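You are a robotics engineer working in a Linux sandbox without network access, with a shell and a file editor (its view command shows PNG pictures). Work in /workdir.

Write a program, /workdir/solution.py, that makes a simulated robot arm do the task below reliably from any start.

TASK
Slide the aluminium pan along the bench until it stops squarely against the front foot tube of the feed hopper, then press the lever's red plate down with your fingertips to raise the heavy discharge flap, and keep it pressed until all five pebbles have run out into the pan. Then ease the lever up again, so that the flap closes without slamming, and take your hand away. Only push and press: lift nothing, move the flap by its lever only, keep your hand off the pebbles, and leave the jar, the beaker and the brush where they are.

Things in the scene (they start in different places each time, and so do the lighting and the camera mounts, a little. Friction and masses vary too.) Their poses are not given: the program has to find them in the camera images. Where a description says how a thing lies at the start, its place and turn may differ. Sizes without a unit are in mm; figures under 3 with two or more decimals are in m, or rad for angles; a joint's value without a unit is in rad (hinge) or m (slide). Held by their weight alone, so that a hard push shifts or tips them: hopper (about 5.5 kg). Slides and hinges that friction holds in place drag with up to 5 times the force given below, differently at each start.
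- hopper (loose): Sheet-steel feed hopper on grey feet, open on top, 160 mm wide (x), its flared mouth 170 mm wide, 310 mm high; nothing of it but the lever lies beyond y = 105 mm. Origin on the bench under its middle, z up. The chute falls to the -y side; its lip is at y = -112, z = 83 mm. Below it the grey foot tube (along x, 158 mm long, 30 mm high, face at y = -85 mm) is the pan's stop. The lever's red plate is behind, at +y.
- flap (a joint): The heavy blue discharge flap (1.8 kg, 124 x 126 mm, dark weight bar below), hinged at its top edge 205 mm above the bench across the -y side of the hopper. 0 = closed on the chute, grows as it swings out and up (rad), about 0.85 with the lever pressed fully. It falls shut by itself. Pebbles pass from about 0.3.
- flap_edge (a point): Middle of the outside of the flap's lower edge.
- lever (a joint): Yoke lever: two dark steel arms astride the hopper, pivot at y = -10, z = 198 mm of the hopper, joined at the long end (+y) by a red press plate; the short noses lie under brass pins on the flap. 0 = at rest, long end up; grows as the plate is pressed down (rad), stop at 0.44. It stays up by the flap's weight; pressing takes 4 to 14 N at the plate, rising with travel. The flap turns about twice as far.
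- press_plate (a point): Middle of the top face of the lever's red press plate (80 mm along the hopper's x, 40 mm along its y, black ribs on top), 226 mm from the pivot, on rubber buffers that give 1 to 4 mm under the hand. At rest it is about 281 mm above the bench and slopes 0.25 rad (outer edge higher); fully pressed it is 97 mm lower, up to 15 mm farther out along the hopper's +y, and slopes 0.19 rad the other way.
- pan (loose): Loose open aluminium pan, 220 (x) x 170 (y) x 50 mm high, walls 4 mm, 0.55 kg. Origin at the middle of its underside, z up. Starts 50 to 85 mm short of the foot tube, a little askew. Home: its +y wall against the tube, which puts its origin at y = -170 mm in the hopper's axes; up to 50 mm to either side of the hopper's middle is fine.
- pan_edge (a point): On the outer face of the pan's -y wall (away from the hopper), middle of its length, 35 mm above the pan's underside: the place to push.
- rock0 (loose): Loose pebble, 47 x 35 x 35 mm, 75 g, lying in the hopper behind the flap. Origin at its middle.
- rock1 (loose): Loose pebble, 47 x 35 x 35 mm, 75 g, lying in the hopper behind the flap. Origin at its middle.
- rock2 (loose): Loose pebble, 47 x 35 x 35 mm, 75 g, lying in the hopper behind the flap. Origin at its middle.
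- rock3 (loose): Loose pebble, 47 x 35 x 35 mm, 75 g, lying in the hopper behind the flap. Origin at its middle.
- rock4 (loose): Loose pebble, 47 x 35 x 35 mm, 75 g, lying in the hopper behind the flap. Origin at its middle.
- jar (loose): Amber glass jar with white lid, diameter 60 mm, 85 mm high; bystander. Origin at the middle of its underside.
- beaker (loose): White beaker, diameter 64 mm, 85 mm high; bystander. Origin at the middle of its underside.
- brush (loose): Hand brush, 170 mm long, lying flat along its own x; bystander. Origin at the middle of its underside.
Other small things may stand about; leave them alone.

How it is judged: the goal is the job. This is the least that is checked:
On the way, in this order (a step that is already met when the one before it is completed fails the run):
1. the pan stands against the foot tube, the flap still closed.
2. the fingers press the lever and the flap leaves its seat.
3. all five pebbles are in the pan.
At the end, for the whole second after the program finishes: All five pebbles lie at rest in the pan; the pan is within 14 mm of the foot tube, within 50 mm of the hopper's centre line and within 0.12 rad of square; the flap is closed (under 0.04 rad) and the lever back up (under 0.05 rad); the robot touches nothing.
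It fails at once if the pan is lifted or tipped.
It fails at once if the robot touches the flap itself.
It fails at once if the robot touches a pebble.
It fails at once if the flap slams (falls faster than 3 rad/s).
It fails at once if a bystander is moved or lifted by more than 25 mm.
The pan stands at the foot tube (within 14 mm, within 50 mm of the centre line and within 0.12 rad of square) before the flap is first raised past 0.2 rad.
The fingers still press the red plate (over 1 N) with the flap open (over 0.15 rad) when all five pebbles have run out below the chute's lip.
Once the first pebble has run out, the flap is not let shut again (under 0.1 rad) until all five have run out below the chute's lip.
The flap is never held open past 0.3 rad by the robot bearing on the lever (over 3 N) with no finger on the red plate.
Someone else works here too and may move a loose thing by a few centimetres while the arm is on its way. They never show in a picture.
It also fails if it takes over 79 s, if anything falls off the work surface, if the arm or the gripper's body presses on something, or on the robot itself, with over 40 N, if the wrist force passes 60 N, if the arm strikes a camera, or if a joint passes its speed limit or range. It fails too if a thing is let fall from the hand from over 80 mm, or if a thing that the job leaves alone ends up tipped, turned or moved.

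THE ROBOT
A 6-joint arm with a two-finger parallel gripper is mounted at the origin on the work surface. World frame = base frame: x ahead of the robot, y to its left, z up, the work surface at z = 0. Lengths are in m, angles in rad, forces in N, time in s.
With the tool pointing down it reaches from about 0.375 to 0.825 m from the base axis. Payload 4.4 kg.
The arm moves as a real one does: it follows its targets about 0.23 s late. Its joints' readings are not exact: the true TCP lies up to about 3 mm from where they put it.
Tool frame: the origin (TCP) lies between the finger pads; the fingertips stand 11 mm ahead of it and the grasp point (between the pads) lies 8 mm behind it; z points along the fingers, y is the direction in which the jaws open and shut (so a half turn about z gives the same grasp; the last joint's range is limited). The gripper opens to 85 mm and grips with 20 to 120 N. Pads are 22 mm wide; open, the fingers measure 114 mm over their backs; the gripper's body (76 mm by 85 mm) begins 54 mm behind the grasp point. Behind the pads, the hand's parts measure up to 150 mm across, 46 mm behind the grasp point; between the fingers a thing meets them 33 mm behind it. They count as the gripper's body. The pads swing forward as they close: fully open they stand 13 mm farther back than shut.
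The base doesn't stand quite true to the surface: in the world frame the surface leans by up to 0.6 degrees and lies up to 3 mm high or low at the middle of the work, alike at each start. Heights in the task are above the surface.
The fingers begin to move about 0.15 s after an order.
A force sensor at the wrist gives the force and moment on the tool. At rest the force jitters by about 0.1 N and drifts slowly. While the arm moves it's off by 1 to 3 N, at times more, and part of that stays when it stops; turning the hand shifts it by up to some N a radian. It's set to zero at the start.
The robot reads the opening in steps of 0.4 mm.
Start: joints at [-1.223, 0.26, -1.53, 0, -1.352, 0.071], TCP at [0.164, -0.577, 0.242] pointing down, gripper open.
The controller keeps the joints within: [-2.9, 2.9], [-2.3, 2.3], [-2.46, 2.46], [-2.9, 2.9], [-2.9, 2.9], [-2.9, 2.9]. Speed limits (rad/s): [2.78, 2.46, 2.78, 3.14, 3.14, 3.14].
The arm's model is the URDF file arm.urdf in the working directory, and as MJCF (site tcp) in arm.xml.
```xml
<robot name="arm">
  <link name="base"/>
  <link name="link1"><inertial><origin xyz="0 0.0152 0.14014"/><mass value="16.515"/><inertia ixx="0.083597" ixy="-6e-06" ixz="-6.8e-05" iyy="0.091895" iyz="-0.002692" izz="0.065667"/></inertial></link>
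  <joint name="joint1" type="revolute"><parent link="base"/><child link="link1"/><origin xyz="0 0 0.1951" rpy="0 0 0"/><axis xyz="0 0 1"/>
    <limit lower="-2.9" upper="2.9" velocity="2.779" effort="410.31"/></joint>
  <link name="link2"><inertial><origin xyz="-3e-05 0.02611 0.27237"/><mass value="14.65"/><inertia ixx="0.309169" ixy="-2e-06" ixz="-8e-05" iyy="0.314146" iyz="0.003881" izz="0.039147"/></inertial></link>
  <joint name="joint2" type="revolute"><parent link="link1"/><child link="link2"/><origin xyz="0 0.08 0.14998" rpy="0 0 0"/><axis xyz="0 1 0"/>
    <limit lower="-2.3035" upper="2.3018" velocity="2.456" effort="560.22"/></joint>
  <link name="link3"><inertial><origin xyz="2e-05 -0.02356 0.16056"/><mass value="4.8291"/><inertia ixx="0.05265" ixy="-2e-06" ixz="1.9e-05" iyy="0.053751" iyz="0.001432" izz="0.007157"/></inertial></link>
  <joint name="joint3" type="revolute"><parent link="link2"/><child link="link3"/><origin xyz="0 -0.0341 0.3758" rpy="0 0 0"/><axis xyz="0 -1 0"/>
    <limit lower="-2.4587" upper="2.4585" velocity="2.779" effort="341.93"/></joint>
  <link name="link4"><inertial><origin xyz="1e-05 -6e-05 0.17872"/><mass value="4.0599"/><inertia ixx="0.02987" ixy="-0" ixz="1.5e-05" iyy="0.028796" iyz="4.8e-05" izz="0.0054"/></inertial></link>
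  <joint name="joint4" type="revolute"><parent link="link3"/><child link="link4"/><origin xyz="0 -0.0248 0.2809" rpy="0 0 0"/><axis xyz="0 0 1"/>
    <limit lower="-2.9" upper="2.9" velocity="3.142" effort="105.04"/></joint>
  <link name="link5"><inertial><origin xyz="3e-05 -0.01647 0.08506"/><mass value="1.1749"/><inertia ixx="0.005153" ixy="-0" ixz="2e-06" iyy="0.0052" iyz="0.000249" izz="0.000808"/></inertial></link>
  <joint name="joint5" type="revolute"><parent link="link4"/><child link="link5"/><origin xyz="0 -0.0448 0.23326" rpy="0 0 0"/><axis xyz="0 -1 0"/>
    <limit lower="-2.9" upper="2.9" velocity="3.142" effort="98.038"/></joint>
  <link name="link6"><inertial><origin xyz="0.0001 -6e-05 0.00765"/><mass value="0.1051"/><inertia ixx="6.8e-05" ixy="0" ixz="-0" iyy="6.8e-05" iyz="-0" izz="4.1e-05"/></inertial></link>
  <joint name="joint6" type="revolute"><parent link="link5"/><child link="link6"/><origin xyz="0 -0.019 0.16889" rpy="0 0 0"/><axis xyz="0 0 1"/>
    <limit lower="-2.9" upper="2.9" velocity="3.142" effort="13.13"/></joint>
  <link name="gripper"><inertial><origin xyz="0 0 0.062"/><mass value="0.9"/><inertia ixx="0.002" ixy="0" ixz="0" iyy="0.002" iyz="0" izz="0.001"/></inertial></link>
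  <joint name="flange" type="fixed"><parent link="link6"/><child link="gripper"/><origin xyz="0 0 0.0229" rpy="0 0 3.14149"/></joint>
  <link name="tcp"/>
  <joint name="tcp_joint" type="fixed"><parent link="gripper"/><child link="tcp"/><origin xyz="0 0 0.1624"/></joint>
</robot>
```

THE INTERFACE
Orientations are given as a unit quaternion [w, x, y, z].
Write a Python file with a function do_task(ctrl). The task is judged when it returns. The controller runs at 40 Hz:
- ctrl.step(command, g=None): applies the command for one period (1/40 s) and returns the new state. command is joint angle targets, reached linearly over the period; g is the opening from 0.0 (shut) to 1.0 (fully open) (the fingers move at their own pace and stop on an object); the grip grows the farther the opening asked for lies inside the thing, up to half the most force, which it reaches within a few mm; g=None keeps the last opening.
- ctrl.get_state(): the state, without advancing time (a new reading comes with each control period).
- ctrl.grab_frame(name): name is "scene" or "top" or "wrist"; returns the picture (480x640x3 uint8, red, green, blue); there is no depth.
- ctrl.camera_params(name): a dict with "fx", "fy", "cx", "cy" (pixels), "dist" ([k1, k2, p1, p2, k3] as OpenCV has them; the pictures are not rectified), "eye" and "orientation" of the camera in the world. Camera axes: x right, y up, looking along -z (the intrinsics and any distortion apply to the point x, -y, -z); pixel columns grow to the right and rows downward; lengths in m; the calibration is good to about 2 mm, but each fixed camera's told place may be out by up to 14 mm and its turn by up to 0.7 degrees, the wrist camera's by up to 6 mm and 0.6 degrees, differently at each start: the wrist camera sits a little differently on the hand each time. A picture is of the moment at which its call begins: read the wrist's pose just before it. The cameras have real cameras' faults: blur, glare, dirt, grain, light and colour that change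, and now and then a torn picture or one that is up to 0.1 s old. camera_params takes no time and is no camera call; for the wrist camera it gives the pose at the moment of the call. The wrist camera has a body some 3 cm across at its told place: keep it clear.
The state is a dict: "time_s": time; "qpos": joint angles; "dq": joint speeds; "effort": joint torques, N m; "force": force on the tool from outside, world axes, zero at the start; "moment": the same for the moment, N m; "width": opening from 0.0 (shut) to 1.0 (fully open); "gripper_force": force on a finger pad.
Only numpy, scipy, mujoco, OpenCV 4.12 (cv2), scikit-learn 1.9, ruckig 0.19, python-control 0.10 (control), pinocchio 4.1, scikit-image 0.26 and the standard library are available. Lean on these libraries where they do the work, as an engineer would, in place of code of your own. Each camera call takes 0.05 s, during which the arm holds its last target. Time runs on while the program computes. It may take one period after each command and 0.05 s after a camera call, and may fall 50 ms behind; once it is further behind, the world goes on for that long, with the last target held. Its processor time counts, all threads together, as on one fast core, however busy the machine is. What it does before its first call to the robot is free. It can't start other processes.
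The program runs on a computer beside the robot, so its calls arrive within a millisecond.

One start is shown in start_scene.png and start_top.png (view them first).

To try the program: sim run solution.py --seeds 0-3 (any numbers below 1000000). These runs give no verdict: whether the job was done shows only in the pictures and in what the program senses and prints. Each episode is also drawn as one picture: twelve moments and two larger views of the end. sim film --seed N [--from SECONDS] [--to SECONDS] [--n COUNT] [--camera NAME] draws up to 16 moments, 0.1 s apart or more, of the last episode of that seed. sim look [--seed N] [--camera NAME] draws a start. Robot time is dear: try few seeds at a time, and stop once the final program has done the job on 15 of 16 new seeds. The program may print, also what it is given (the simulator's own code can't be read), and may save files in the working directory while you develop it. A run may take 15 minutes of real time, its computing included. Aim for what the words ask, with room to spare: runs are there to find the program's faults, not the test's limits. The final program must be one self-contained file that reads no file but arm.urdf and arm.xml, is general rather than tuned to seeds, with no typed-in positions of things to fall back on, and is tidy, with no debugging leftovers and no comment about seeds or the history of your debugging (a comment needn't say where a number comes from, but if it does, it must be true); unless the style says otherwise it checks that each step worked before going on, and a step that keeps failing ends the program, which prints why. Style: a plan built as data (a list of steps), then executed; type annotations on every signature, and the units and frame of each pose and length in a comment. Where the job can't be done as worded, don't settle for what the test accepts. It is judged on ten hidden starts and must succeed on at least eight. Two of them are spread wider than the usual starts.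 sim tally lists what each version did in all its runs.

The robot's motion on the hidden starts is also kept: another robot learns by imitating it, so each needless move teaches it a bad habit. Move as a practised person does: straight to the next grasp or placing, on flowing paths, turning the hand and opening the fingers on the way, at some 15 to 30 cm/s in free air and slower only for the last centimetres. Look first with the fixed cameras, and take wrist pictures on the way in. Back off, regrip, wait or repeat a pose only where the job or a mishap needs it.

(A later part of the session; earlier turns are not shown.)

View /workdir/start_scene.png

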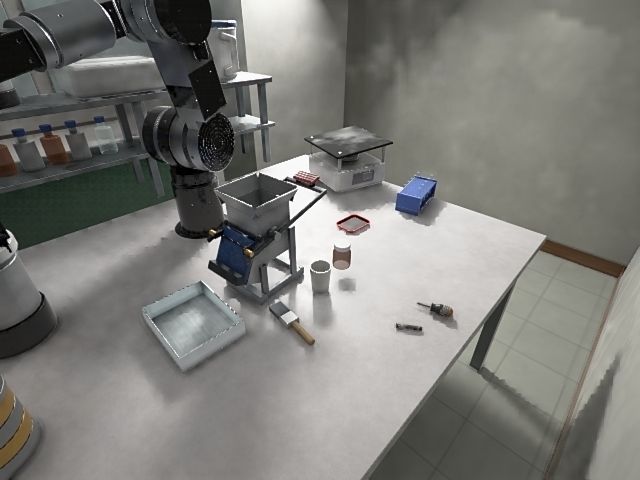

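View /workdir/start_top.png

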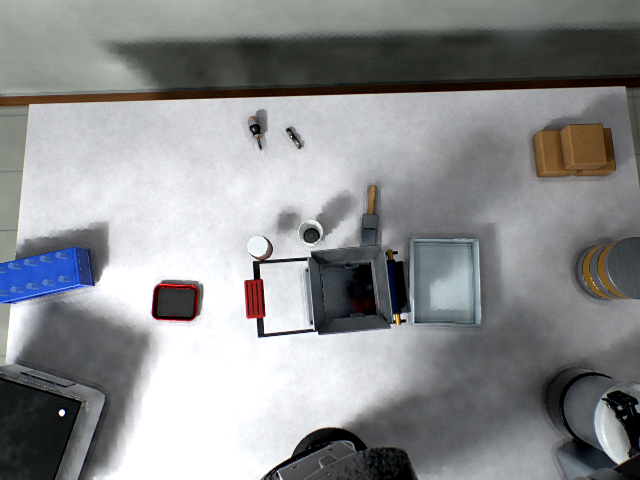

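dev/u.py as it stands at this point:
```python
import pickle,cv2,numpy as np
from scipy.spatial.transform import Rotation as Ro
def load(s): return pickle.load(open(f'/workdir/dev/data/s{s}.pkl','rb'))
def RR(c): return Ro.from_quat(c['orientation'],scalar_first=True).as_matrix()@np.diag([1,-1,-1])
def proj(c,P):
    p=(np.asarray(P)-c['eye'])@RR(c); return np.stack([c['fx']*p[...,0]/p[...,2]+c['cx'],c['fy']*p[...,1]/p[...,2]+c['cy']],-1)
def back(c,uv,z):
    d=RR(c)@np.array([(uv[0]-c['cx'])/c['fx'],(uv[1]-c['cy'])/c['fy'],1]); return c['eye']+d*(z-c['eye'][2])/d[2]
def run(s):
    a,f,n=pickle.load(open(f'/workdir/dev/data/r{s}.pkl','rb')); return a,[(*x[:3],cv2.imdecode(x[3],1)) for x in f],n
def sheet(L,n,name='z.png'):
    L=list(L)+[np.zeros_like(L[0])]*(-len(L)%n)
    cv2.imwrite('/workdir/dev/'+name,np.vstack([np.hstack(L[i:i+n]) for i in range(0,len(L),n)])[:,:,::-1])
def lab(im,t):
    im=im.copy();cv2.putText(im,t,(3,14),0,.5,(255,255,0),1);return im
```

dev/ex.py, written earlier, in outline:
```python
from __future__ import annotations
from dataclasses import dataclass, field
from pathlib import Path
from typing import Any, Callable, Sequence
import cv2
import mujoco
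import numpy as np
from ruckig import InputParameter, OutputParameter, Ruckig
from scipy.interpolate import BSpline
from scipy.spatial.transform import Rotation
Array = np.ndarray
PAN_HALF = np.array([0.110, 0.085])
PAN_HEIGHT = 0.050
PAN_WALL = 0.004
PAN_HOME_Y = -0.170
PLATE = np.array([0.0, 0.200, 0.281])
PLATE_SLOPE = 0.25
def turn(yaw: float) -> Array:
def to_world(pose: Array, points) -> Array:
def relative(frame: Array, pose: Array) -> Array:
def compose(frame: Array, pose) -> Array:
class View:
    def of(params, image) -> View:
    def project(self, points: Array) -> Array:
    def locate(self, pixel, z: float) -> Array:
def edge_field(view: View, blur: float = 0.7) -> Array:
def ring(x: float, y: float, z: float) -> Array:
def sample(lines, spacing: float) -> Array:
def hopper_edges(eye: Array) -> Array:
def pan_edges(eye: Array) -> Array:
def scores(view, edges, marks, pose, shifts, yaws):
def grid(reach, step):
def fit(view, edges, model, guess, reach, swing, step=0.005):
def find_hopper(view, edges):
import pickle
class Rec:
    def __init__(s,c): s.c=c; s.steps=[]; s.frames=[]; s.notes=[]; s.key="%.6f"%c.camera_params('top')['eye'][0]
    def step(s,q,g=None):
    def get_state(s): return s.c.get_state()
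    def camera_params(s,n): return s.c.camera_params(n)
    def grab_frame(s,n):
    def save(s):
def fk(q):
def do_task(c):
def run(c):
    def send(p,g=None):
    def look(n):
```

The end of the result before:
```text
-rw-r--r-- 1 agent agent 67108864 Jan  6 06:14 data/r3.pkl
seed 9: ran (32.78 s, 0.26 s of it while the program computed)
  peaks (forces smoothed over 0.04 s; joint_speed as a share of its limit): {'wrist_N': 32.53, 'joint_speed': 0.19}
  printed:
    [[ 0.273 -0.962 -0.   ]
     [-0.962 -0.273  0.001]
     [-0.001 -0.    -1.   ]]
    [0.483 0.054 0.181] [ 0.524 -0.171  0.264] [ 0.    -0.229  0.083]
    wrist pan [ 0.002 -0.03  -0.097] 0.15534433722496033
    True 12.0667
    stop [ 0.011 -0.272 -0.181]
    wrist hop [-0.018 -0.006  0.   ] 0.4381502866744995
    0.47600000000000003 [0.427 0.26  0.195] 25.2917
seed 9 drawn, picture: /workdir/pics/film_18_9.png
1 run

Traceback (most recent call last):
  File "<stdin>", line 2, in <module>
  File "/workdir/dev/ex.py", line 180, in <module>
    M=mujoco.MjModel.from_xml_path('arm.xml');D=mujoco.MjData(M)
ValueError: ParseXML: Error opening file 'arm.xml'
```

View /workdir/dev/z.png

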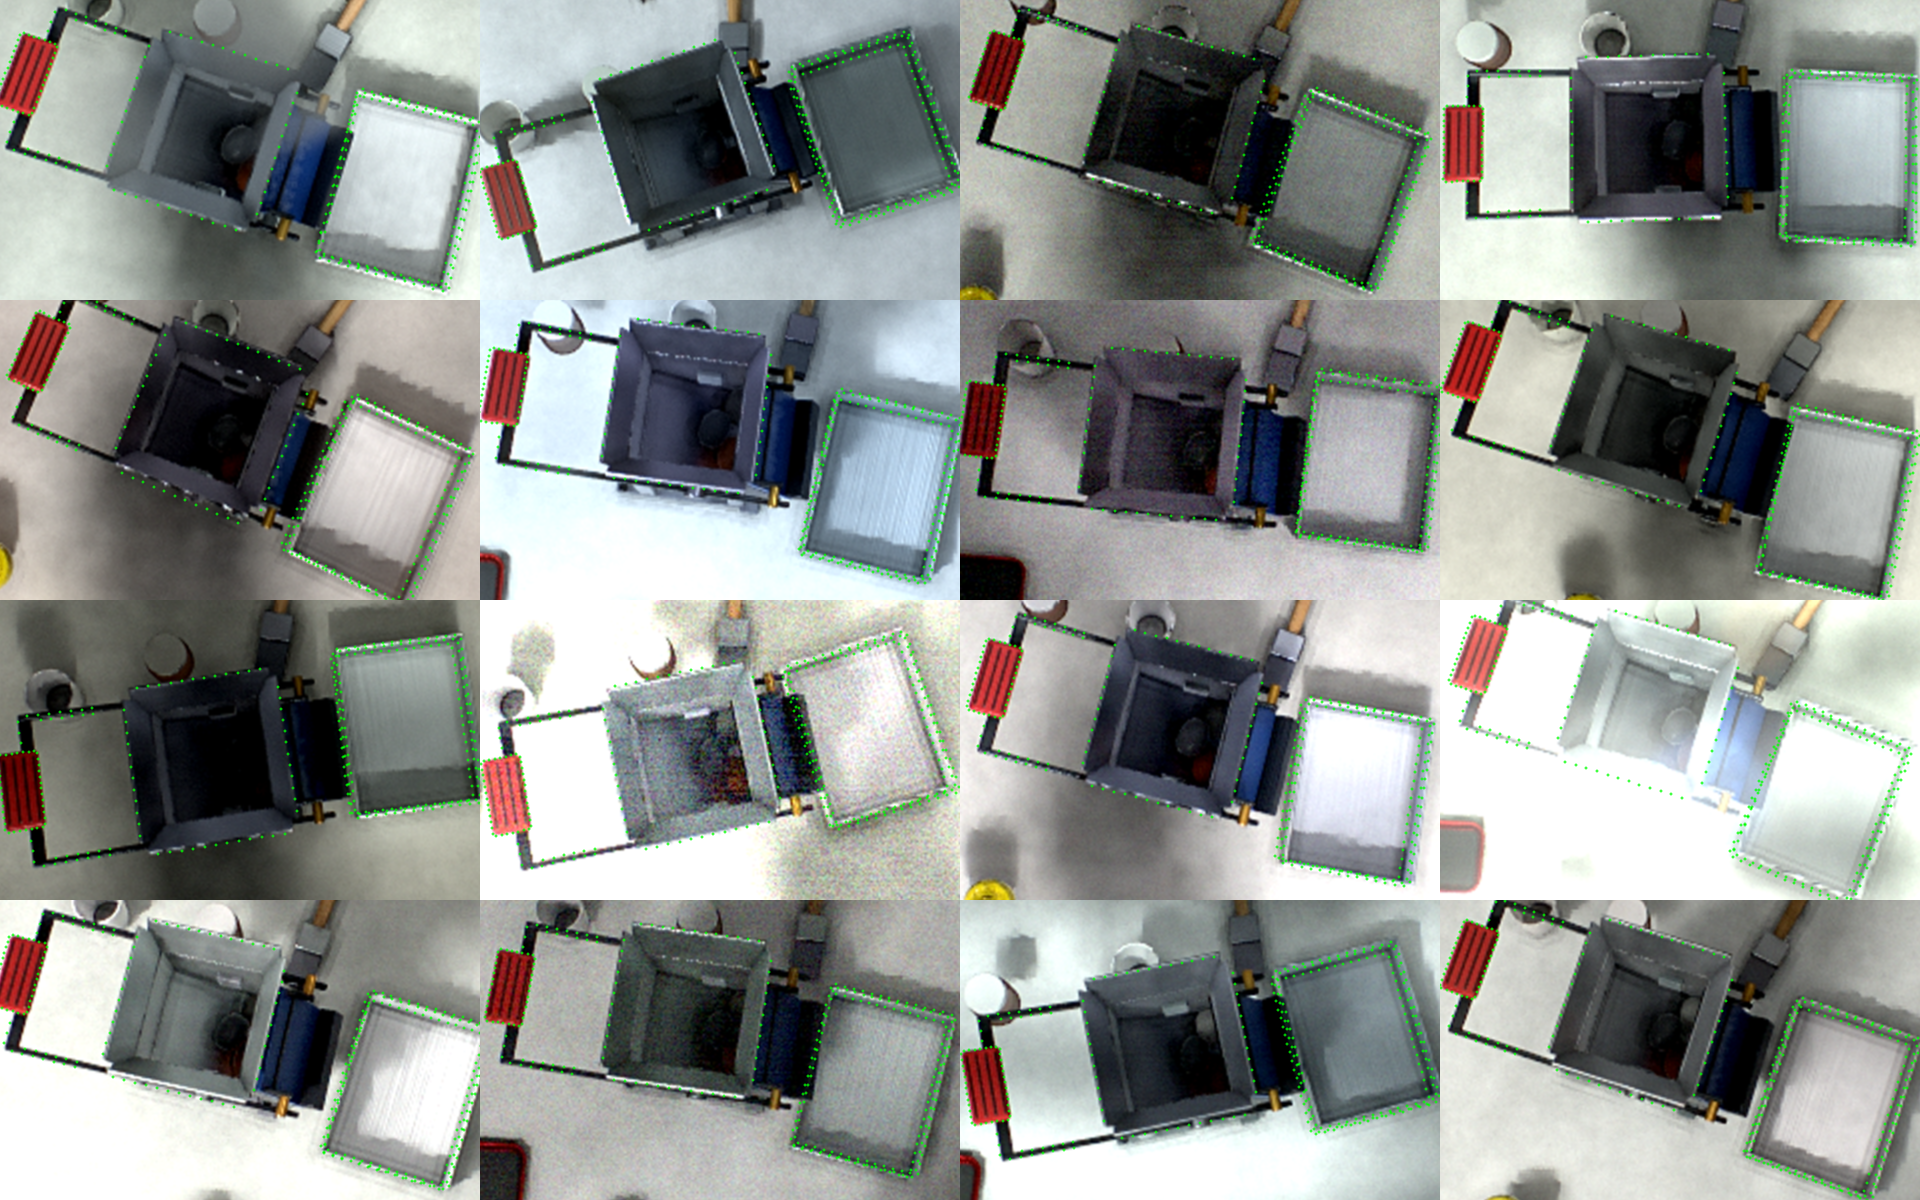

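```bash
cd /workdir/dev; rm -f data/r3.pkl; cp ../arm.xml .; python3 - <<'E'
from u import *
from ex import fk
a,f,_=run(9)
sheet([lab(cv2.resize(x[3],(320,240),interpolation=cv2.INTER_AREA),'%.1f z%.2f'%(x[1]['time_s'],fk(x[1]['qpos'])[0][2])) for x in f if x[0]=='wrist'],6)
for i,(q,g,s) in enumerate(a):
    t=s['time_s']
    if 11.85<t<12.6 or 25.1<t<25.8 or 1.6<t<2.2 or (i%12==0 and (6<t<12 or 21<t<25.2 or t>28)): print('%.3f'%t,(fk(q)[0]*1e3).round(1),(fk(s['qpos'])[0]*1e3).round(1),s['force'].round(1),s['dq'][0].round(3))
try:
    import matplotlib;print('mpl')
except Exception as e: print(e)
E
```

View /workdir/dev/z.png

```text
1.617 [ 408.7 -406.5  243.8] [ 355.2 -442.5  244.7] [ 0.1 -0.6 -0.1] 0.487
1.642 [ 414.5 -402.5  243.8] [ 360.5 -438.2  244.7] [-1.3 -1.3  1.6] 0.477
1.667 [ 420.2 -398.5  243.9] [ 365.6 -433.9  244.6] [-1.3 -1.4 -0.1] 0.48
1.692 [ 425.9 -394.5  243.9] [ 371.  -429.5  244.5] [-1.  -1.6  0.8] 0.49
1.717 [ 431.5 -390.6  243.9] [ 376.6 -425.1  244.4] [-0.4  0.   0.5] 0.498
1.792 [ 448.  -379.1  244.1] [ 394.3 -412.5  244.8] [ 0.7 -1.2  0.1] 0.493
1.817 [ 453.3 -375.4  244.1] [ 400.2 -408.6  245. ] [ 0.8 -1.5  0.8] 0.465
1.842 [ 458.6 -371.7  244.2] [ 405.9 -404.9  245.1] [ 0.9 -1.8  0.5] 0.451
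1.867 [ 463.8 -368.1  244.2] [ 411.6 -401.2  245.3] [ 0.4 -1.   1. ] 0.45
1.892 [ 469.  -364.5  244.3] [ 417.3 -397.6  245.4] [ 0.7 -0.2  1.3] 0.454
1.917 [ 474.  -361.   244.3] [ 423.2 -393.9  245.5] [ 0.4 -0.4  0.5] 0.458
1.992 [ 488.5 -350.9  244.4] [ 440.9 -382.6  245.6] [ 1.9 -1.1  0.4] 0.442
2.017 [ 493.1 -347.7  244.5] [ 446.5 -378.9  245.5] [ 0.4 -1.8 -0.2] 0.415
2.042 [ 497.6 -344.6  244.5] [ 451.7 -375.4  245.4] [ 0.8 -0.9  0.8] 0.398
2.067 [ 502.  -341.5  244.5] [ 456.6 -371.8  245.3] [ 1.   0.7 -0.7] 0.394
2.092 [ 506.3 -338.6  244.6] [ 461.5 -368.1  245.2] [ 0.1  0.5 -0.6] 0.393
2.117 [ 510.4 -335.7  244.6] [ 466.5 -364.5  245.2] [ 1.   1.1 -0.9] 0.393
2.192 [ 522.  -327.6  244.7] [ 481.5 -353.9  245.2] [0.7 1.3 0.2] 0.368
6.292 [ 556.8 -291.9   25. ] [ 557.  -292.1   25.7] [-0.  -0.  -0.3] 0.001
6.592 [ 556.4 -289.7   25. ] [ 557.1 -291.9   25.5] [-0.1  0.1 -0.1] 0.006
6.892 [ 555.6 -285.3   25. ] [ 554.9 -287.8   22.4] [ 0.  -0.2 -0.4] 0.02
7.192 [ 554.8 -280.9   25. ] [ 554.4 -283.6   22.9] [ 0.4 -0.8 -0.6] 0.02
7.492 [ 554.  -276.4   25. ] [ 554.8 -279.7   25.5] [-0.4 -0.5 -0.3] 0.02
7.792 [ 553.2 -272.    25. ] [ 553.6 -275.1   24.6] [-0.  -0.3 -0.3] 0.021
8.092 [ 552.4 -267.6   25. ] [ 553.1 -270.8   25.1] [-0.2 -0.4 -0.3] 0.021
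8.392 [ 551.6 -263.2   25. ] [ 552.2 -266.4   25. ] [-0.3 -1.4 -0.2] 0.019
8.692 [ 550.8 -258.7   25. ] [ 551.4 -261.9   25. ] [-0.2 -0.9 -0.1] 0.021
8.992 [ 549.9 -254.3   25. ] [ 550.6 -257.5   25. ] [ 0.3 -1.3  0.1] 0.021
9.292 [ 549.1 -249.9   25. ] [ 549.7 -253.1   25. ] [-0.  -1.5  0.7] 0.021
9.592 [ 548.3 -245.4   25. ] [ 549.  -248.6   25. ] [-0.5 -1.7  0.9] 0.021
9.892 [ 547.5 -241.    25. ] [ 548.1 -244.2   25. ] [ 0.2 -1.7  1. ] 0.021
10.192 [ 546.7 -236.6   25. ] [ 547.3 -239.8   25. ] [-0.1 -1.5  1.1] 0.021
10.492 [ 545.9 -232.2   25. ] [ 546.5 -235.3   25. ] [-0.3 -1.3  0.9] 0.023
10.792 [ 545.1 -227.7   25. ] [ 545.7 -230.9   25. ] [-0.4 -1.6  0.9] 0.023
11.092 [ 544.3 -223.3   25. ] [ 544.9 -226.5   25. ] [-0.3 -1.2  1.4] 0.022
11.392 [ 543.5 -218.9   25. ] [ 544.1 -222.1   25. ] [ 0.5 -2.   0.8] 0.022
11.692 [ 542.7 -214.5   25. ] [ 543.3 -217.6   25. ] [-0.2 -1.7  0.7] 0.023
11.867 [ 542.2 -211.9   25. ] [ 542.8 -215.1   25. ] [-0.1 -1.8  1.6] 0.023
11.892 [ 542.1 -211.5   25. ] [ 542.7 -214.7   25. ] [ 0.1 -1.8  1.1] 0.022
11.917 [ 542.1 -211.1   25. ] [ 542.7 -214.3   25. ] [ 0.  -1.9  1.1] 0.022
11.942 [ 542.  -210.8   25. ] [ 542.6 -214.    25. ] [ 0.4 -1.9  1.1] 0.023
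11.967 [ 541.9 -210.4   25. ] [ 542.5 -213.6   25. ] [ 0.2 -1.8  1.3] 0.023
11.992 [ 541.9 -210.    25. ] [ 542.5 -213.2   25. ] [ 0.4 -1.8  1.5] 0.023
12.017 [ 541.8 -209.7   25. ] [ 542.4 -212.8   25. ] [ 0.4 -1.8  1.2] 0.023
12.042 [ 541.7 -209.3   25. ] [ 542.3 -212.5   25. ] [-0.6 -8.7  1.7] 0.018
12.067 [ 541.7 -208.9   25. ] [ 542.4 -212.3   25. ] [ -0.6 -12.5  -0.6] 0.021
12.092 [ 542.4 -212.3   25. ] [ 542.4 -212.    25. ] [ 2.1 -9.2 -1.7] 0.015
12.117 [ 542.4 -212.3   25. ] [ 542.4 -211.8   25.1] [  2.5 -15.9  -2. ] 0.017
12.142 [ 542.4 -212.3   25. ] [ 542.5 -211.6   25.1] [  2.8 -10.5  -2.4] 0.011
12.167 [ 542.4 -212.3   25. ] [ 542.4 -211.5   25.2] [  3.5 -13.4  -2.5] 0.005
12.192 [ 542.4 -212.3   25. ] [ 542.5 -211.5   25.2] [  3.4 -12.1  -2.5] -0.001
12.217 [ 542.4 -212.3   25. ] [ 542.5 -211.5   25.3] [  2.2 -11.   -2.7] -0.0
12.242 [ 542.4 -212.3   25. ] [ 542.5 -211.5   25.3] [  2.3 -10.9  -2.7] -0.0
12.267 [ 542.4 -212.3   25. ] [ 542.5 -211.5   25.3] [  2.  -10.8  -2.6] -0.0
12.292 [ 542.4 -212.3   25. ] [ 542.5 -211.5   25.3] [  2.2 -10.8  -2.7] -0.0
12.317 [ 542.4 -212.3   25. ] [ 542.5 -211.5   25.3] [  2.2 -10.7  -2.6] 0.0
12.342 [ 542.4 -212.3   25. ] [ 542.5 -211.5   25.3] [  2.2 -10.7  -2.5] 0.001
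12.367 [ 542.4 -212.3   25. ] [ 542.5 -211.5   25.3] [  2.4 -11.   -2.4] 0.0
12.392 [ 542.4 -212.3   25. ] [ 542.5 -211.5   25.3] [  2.4 -10.8  -2.6] 0.0
12.417 [ 542.4 -212.3   25. ] [ 542.5 -211.5   25.3] [  2.2 -10.9  -2.5] 0.0
12.442 [ 542.4 -212.3   25. ] [ 542.5 -211.5   25.3] [  2.3 -11.   -2.6] -0.0
12.467 [ 542.4 -212.3   25. ] [ 542.5 -211.5   25.3] [  2.1 -10.8  -2.6] -0.0
12.492 [ 542.4 -212.3   25. ] [ 542.5 -211.5   25.3] [  2.2 -10.9  -2.4] -0.0
12.517 [ 542.4 -212.3   25. ] [ 542.5 -211.5   25.3] [  2.3 -10.9  -2.5] -0.0
12.542 [ 542.4 -212.3   25. ] [ 542.5 -211.5   25.3] [  2.2 -10.9  -2.5] -0.001
12.567 [ 542.4 -212.3   25. ] [ 542.5 -211.5   25.3] [  2.2 -10.9  -2.4] -0.001
12.592 [ 542.4 -212.3   25. ] [ 542.5 -211.5   25.3] [  2.2 -10.9  -2.4] 0.0
21.142 [429.1 244.9 306.1] [429.3 245.1 312.4] [ 0.  -0.2 -0.5] 0.0
21.442 [429.1 244.9 296.3] [429.1 245.  304.7] [-0.6 -0.2 -0.1] -0.001
21.792 [429.  245.5 291.1] [429.2 245.2 294.7] [-1.7  3.9  8. ] 0.002
22.142 [428.3 249.1 280.9] [428.9 247.4 287.6] [-2.1  1.5  7. ] 0.018
22.492 [427.7 252.3 270.6] [428.2 250.5 277.6] [-1.4 -0.2  6.9] 0.015
22.842 [427.3 254.9 260.1] [427.6 253.2 267.5] [-1.7 -3.6  7.3] 0.014
23.192 [426.9 257.1 249.5] [427.5 255.5 257.6] [-1.6 -2.1  8.6] 0.012
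23.592 [426.6 258.7 238.7] [427.2 257.7 245.6] [-0.6 -4.1 10. ] 0.008
23.942 [426.4 259.9 228. ] [426.8 258.9 235.1] [ 0.5 -5.6 10.2] 0.006
24.292 [426.2 260.5 217.1] [426.7 259.7 224.7] [-0.5 -5.  11.2] 0.002
24.642 [426.2 260.7 206.3] [426.5 260.1 214.2] [-1.5 -7.  12. ] 0.0
24.992 [426.3 260.3 195.4] [426.5 260.  203.8] [-1.2 -9.5 13.2] -0.001
25.117 [426.3 260.1 192.7] [426.5 260.  199.9] [-1.5 -7.6 13.5] -0.0
25.142 [426.3 260.  191.8] [426.5 260.  199.1] [-0.8 -8.1 13.6] 0.0
25.167 [426.3 260.  190.9] [426.5 260.  198.3] [-0.1 -8.6 13.7] 0.0
25.192 [426.4 259.9 190. ] [426.5 259.9 197.6] [-1.2 -6.9 13.7] 0.001
25.217 [426.4 259.8 189.1] [426.6 259.8 197. ] [-1.9 -6.9 14.3] 0.0
25.242 [426.4 259.7 188.2] [426.6 259.7 196.3] [-1.8 -9.7 17.2] -0.001
25.267 [426.4 259.6 187.3] [426.6 259.7 195.6] [ -2.2 -10.6  19.4] 0.0
25.292 [426.4 259.6 186.4] [426.6 259.6 195. ] [ -2.6 -10.9  22.3] 0.0
25.317 [426.6 259.6 195. ] [426.7 259.5 194.3] [ -3.5 -12.3  25.3] 0.0
25.342 [426.6 259.6 195. ] [426.7 259.4 193.7] [ -3.2 -13.   27.3] 0.0
25.367 [426.6 259.6 195. ] [426.7 259.4 193.1] [ -1.8 -12.3  29.5] -0.0
25.392 [426.6 259.6 195. ] [426.7 259.3 192.7] [ -0.6 -11.5  30.4] -0.0
25.417 [426.6 259.6 195. ] [426.7 259.2 192.6] [  0.  -10.7  30.6] -0.0
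25.442 [426.6 259.6 195. ] [426.7 259.2 192.6] [  0.1 -10.7  30.9] -0.0
25.467 [426.6 259.6 195. ] [426.7 259.2 192.6] [  0.1 -10.6  30.7] 0.0
25.542 [426.6 259.6 195. ] [426.7 259.2 192.6] [  0.  -10.8  30.5] 0.0
25.567 [426.6 259.6 195. ] [426.7 259.2 192.6] [  0.  -10.6  30.7] 0.0
25.592 [426.6 259.6 195. ] [426.7 259.2 192.6] [  0.1 -10.8  30.6] -0.0
25.617 [426.6 259.6 195. ] [426.7 259.2 192.6] [  0.  -10.8  30.6] 0.0
25.642 [426.6 259.6 195. ] [426.7 259.2 192.6] [  0.1 -10.6  30.6] 0.001
25.667 [426.6 259.6 195. ] [426.7 259.2 192.6] [  0.  -10.6  30.7] 0.0
25.742 [426.6 259.6 195. ] [426.7 259.2 192.6] [  0.1 -10.6  30.6] -0.001
25.767 [426.6 259.6 195. ] [426.7 259.2 192.6] [ -0.  -10.7  30.8] 0.0
25.792 [426.6 259.6 195. ] [426.7 259.2 192.6] [  0.1 -10.7  30.6] -0.001
28.142 [426.6 259.6 195. ] [426.7 259.2 192.6] [ -0.  -10.5  30.6] 0.0
28.492 [426.2 260.6 203.6] [426.7 259.2 192.6] [  0.  -10.7  30.6] -0.0
28.792 [426.3 260.4 219.8] [425.2 258.7 199.8] [ 1.  10.   9.1] 0.006
29.092 [426.5 259.1 236.1] [425.2 258.9 216. ] [ 0.7 10.7  9.8] 0.001
29.392 [427.  256.6 252.1] [424.8 258.5 232. ] [5.7 0.2 9.3] 0.0
29.692 [427.6 253.  268. ] [424.5 256.7 247.6] [1.  2.6 7.7] -0.017
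29.992 [428.5 248.2 283.5] [425.4 253.3 263.5] [-0.2  6.5  7.7] -0.028
30.292 [429.4 242.9 297.5] [426.4 248.2 278.7] [0.4 4.  6.1] -0.035
30.692 [429.4 242.9 320.7] [426.6 243.1 296.6] [ 0.7 -3.9  0.7] -0.024
31.092 [429.4 242.9 352.6] [430.1 242.5 336.5] [ 0.4 -0.6  0.7] -0.004
mpl
```

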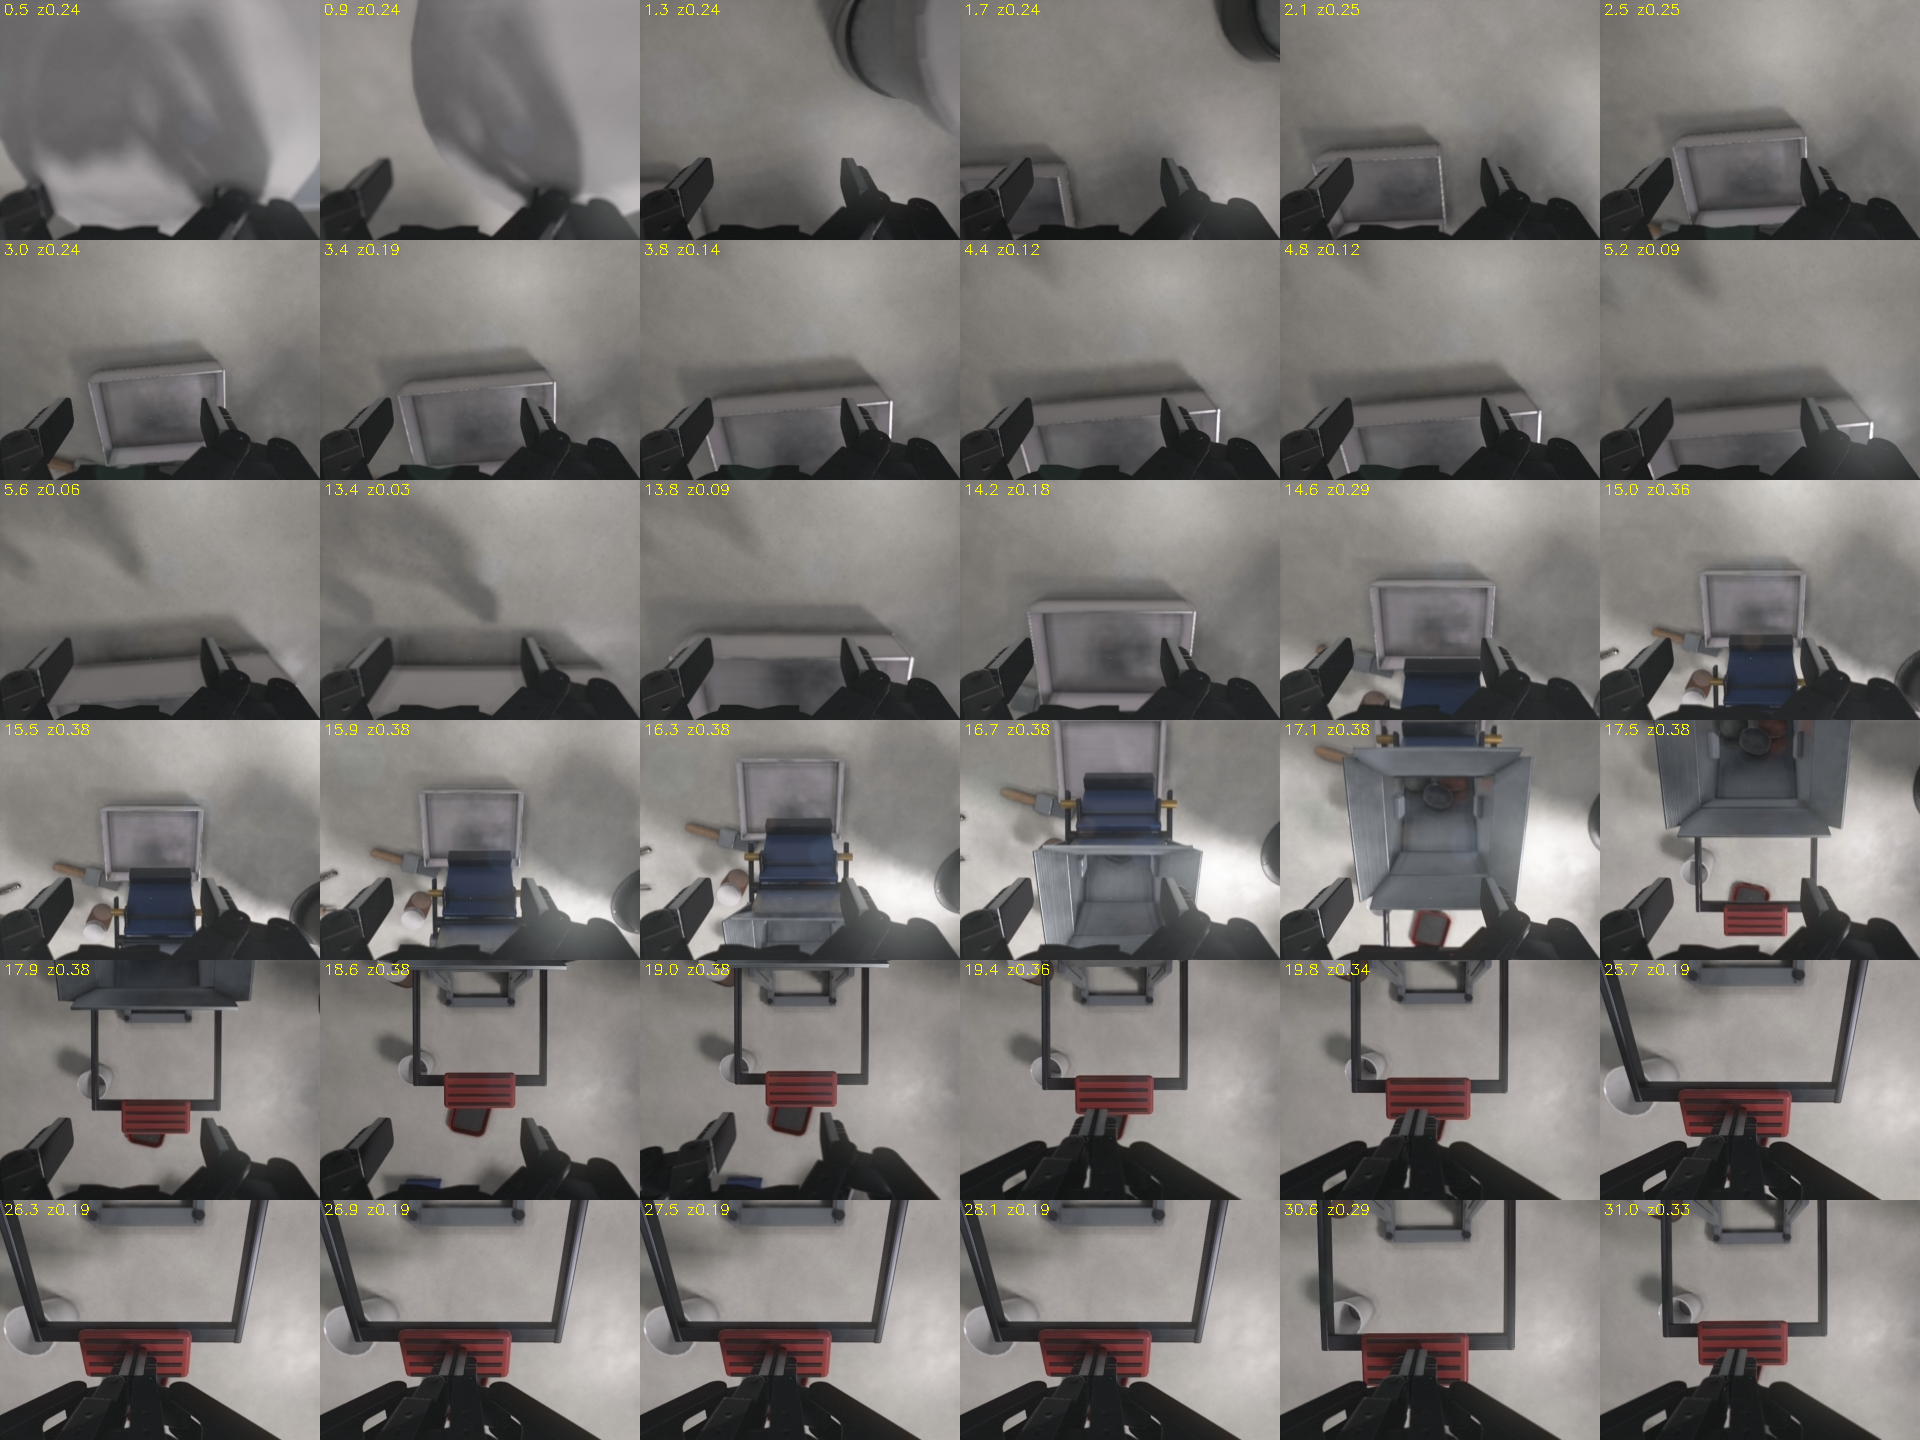

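```bash
cd /workdir/dev; python3 - <<'E'
from u import *
from ex import *
a,f,_=__import__('u').run(9)
print(np.abs([s['force'] for _,_,s in a[:40]]).max(0))
h=np.array([0.483,0.054,0.181])
L=[]
for n,s,p,im in f:
    if n!='wrist' and s['time_s']>22:
        c=proj(p,to_world(h,[0,-.13 if n=='scene' else -.1,.06]));w=120 if n=='scene' else 160
        L.append(lab(cv2.resize(cv2.getRectSubPix(im,(w,w),tuple(c.round())),(320,320),interpolation=cv2.INTER_CUBIC),'%.1f z%.3f'%(s['time_s'],fk(s['qpos'])[0][2])))
sheet(L,6)
E
```

View /workdir/dev/z.png

```text
[1.977 1.375 1.531]
```

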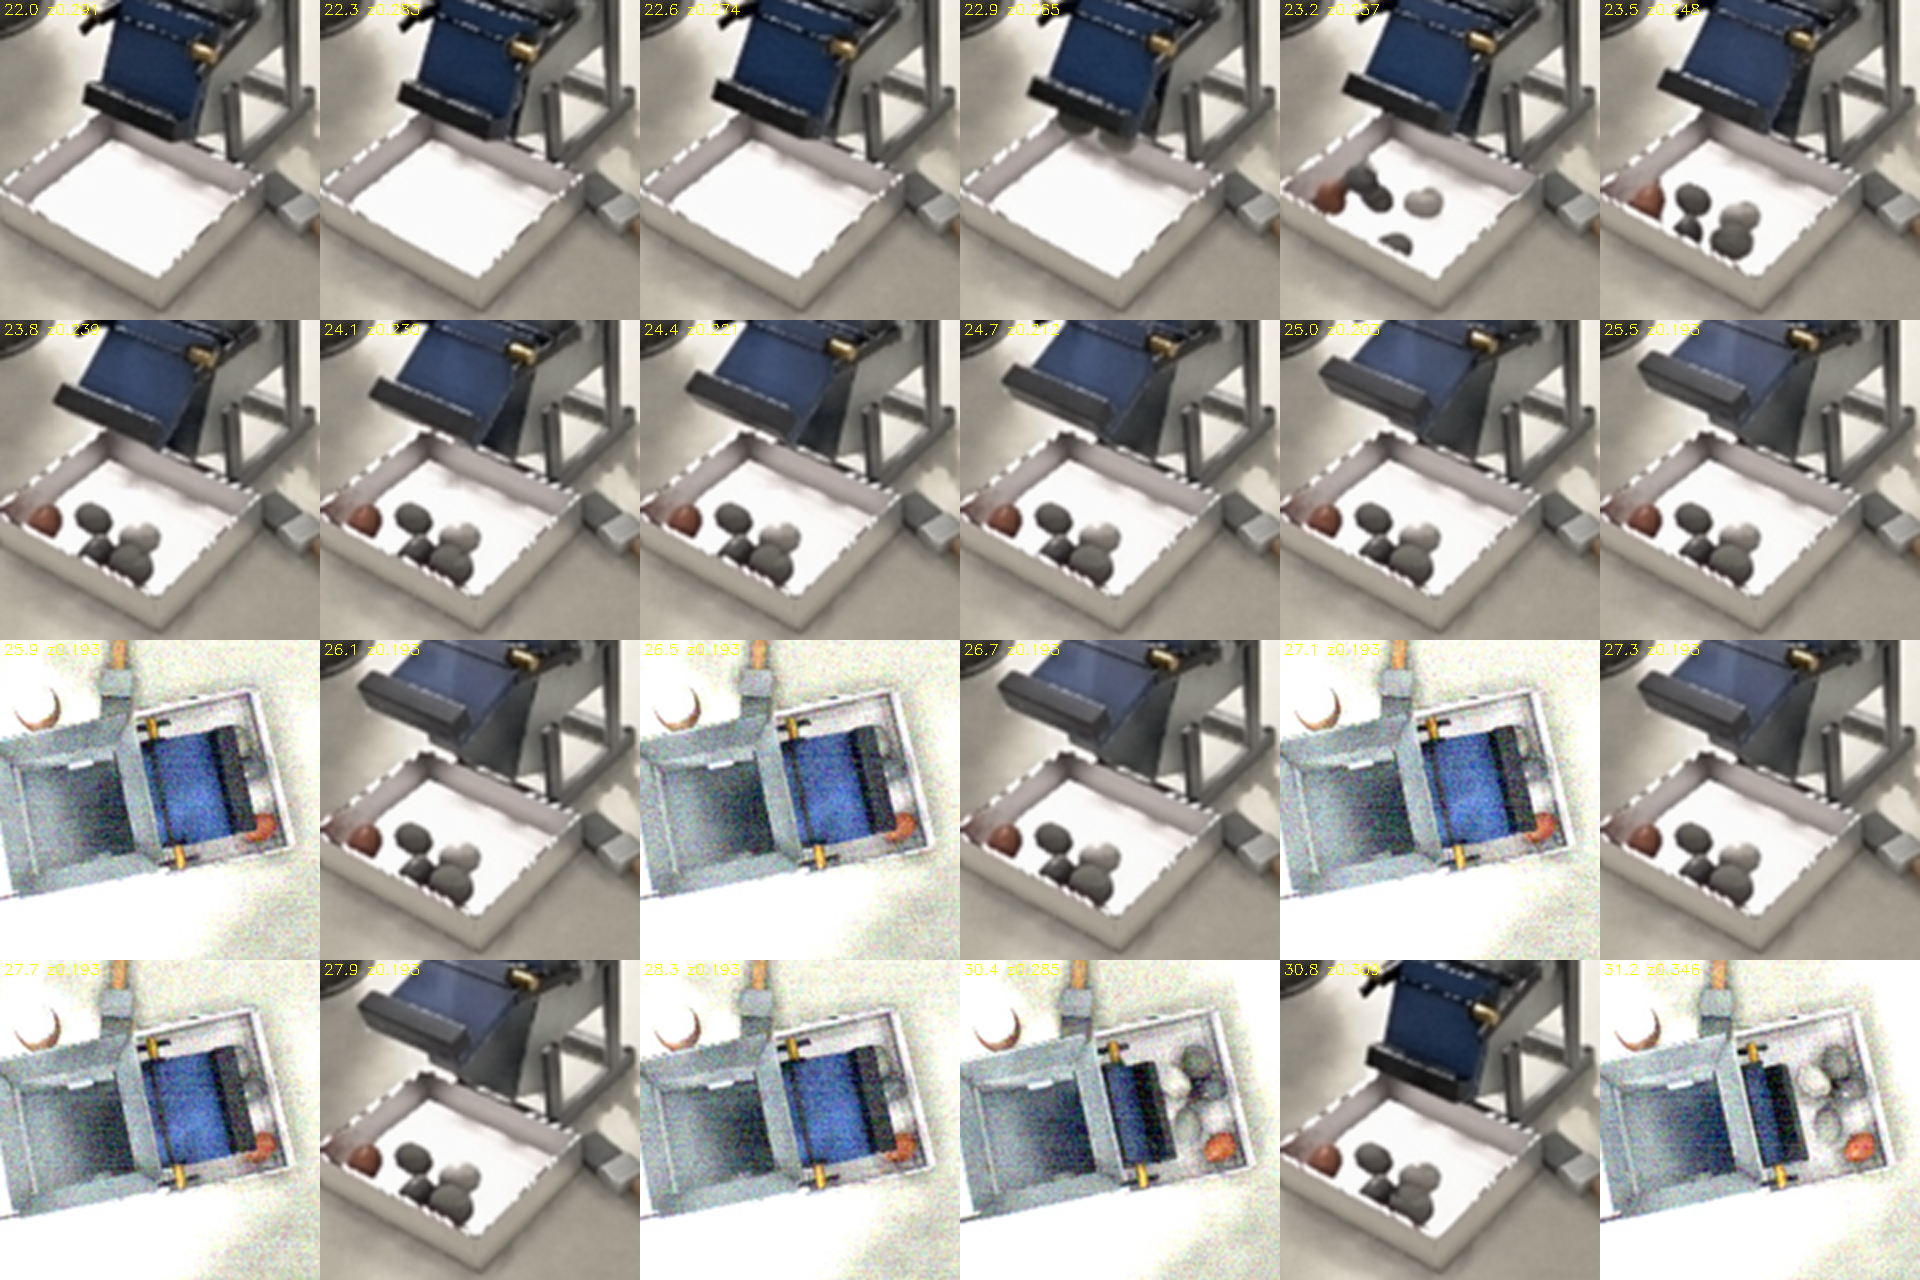

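```bash
cd /workdir/dev; python3 - <<'E'
from ex import *
from u import *
a,f,_=run(9)
h=np.array([0.483,0.054,0.181]);L=[]
for n,s,p,im in f:
    t=s['time_s'];v=View.of(p,im)
    if n=='scene' and t>15 and not 24<t<30: print(n,'%.1f'%t,*[(relative(h,r[0]),round(r[1],2)) for r in [fit(v,edge_field(v),pan_edges,compose(h,[0,-.17,0]),.04,.1)]])
    if n=='top' and (t<3 or 16<t<26 or t>30): print(n,'%.1f'%t,*[(relative(h,r[0]),round(r[1],2)) for r in [fit(v,edge_field(v),pan_edges,compose(h,[0,-.2,0]),.06,.15),fit(v,edge_field(v),hopper_edges,h,.02,.05)]])
    if n=='wrist' and 17<t<18.8:
        hw,sc=fit(v,edge_field(v,1.5),hopper_edges,h,.04,.1);print(t,hw,sc)
        im=cv2.resize(v.image,None,fx=1.5,fy=1.5)
        for q in v.project(to_world(hw,hopper_edges(0)[:,0])): cv2.circle(im,tuple(np.round(q*1.5+.25).astype(int).tolist()),1,(0,255,0),-1)
        L.append(im)
sheet(L,2)
E
```

View /workdir/dev/z.png

```text
top 0.0 (array([ 0.   , -0.229,  0.079]), 0.5) (array([-0.001, -0.   ,  0.   ]), 0.69)
top 0.3 (array([ 0.001, -0.23 ,  0.074]), 0.49) (array([-0.   , -0.001,  0.   ]), 0.67)
top 1.1 (array([ 0.001, -0.229,  0.079]), 0.48) (array([-0.001, -0.   , -0.005]), 0.68)
top 1.9 (array([-0.   , -0.229,  0.088]), 0.48) (array([-0.001, -0.   , -0.005]), 0.64)
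top 2.8 (array([ 0.006, -0.228,  0.097]), 0.45) (array([-0.002, -0.   , -0.009]), 0.65)
scene 15.7 (array([-0.014, -0.168,  0.009]), 0.59)
top 16.1 (array([ 0.021, -0.199, -0.144]), 0.16) (array([-0.002,  0.   , -0.005]), 0.65)
scene 16.5 (array([-0.008, -0.168,  0.014]), 0.56)
top 16.9 (array([ 0.008, -0.173,  0.005]), 0.5) (array([0.002, 0.001, 0.009]), 0.19)
17.0667 [0.467 0.051 0.181] 0.3194136917591095
scene 17.3 (array([-0.008, -0.169,  0.023]), 0.58)
17.4667 [0.467 0.048 0.19 ] 0.5476483702659607
top 17.7 (array([ 0.01 , -0.174, -0.014]), 0.51) (array([-0.002,  0.   , -0.014]), 0.41)
17.8667 [0.467 0.049 0.19 ] 0.5053043365478516
scene 18.1 (array([-0.008, -0.169,  0.019]), 0.6)
18.6417 [0.464 0.048 0.172] 0.43502190709114075
top 18.8 (array([ 0.013, -0.174, -0.009]), 0.53) (array([-0.001,  0.001, -0.005]), 0.58)
scene 19.2 (array([-0.008, -0.169,  0.019]), 0.6)
top 19.6 (array([ 0.012, -0.174, -0.005]), 0.53) (array([-0.   ,  0.001,  0.005]), 0.56)
scene 20.0 (array([-0.008, -0.169,  0.023]), 0.6)
scene 21.7 (array([-0.008, -0.169,  0.019]), 0.6)
scene 22.0 (array([-0.008, -0.169,  0.023]), 0.6)
scene 22.3 (array([-0.008, -0.169,  0.019]), 0.59)
scene 22.6 (array([-0.008, -0.169,  0.019]), 0.59)
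scene 22.9 (array([-0.013, -0.169,  0.014]), 0.55)
scene 23.2 (array([-0.009, -0.172,  0.   ]), 0.57)
scene 23.5 (array([-0.009, -0.169,  0.014]), 0.53)
scene 23.8 (array([-0.009, -0.164,  0.014]), 0.51)
top 25.9 (array([ 0.012, -0.176,  0.019]), 0.52) (array([ 0.001, -0.011,  0.023]), 0.36)
top 30.4 (array([ 0.014, -0.177,  0.019]), 0.55) (array([-0.002,  0.001,  0.014]), 0.57)
scene 30.8 (array([-0.008, -0.17 ,  0.009]), 0.57)
top 31.2 (array([ 0.012, -0.175,  0.014]), 0.56) (array([-0.002,  0.001,  0.009]), 0.58)
```

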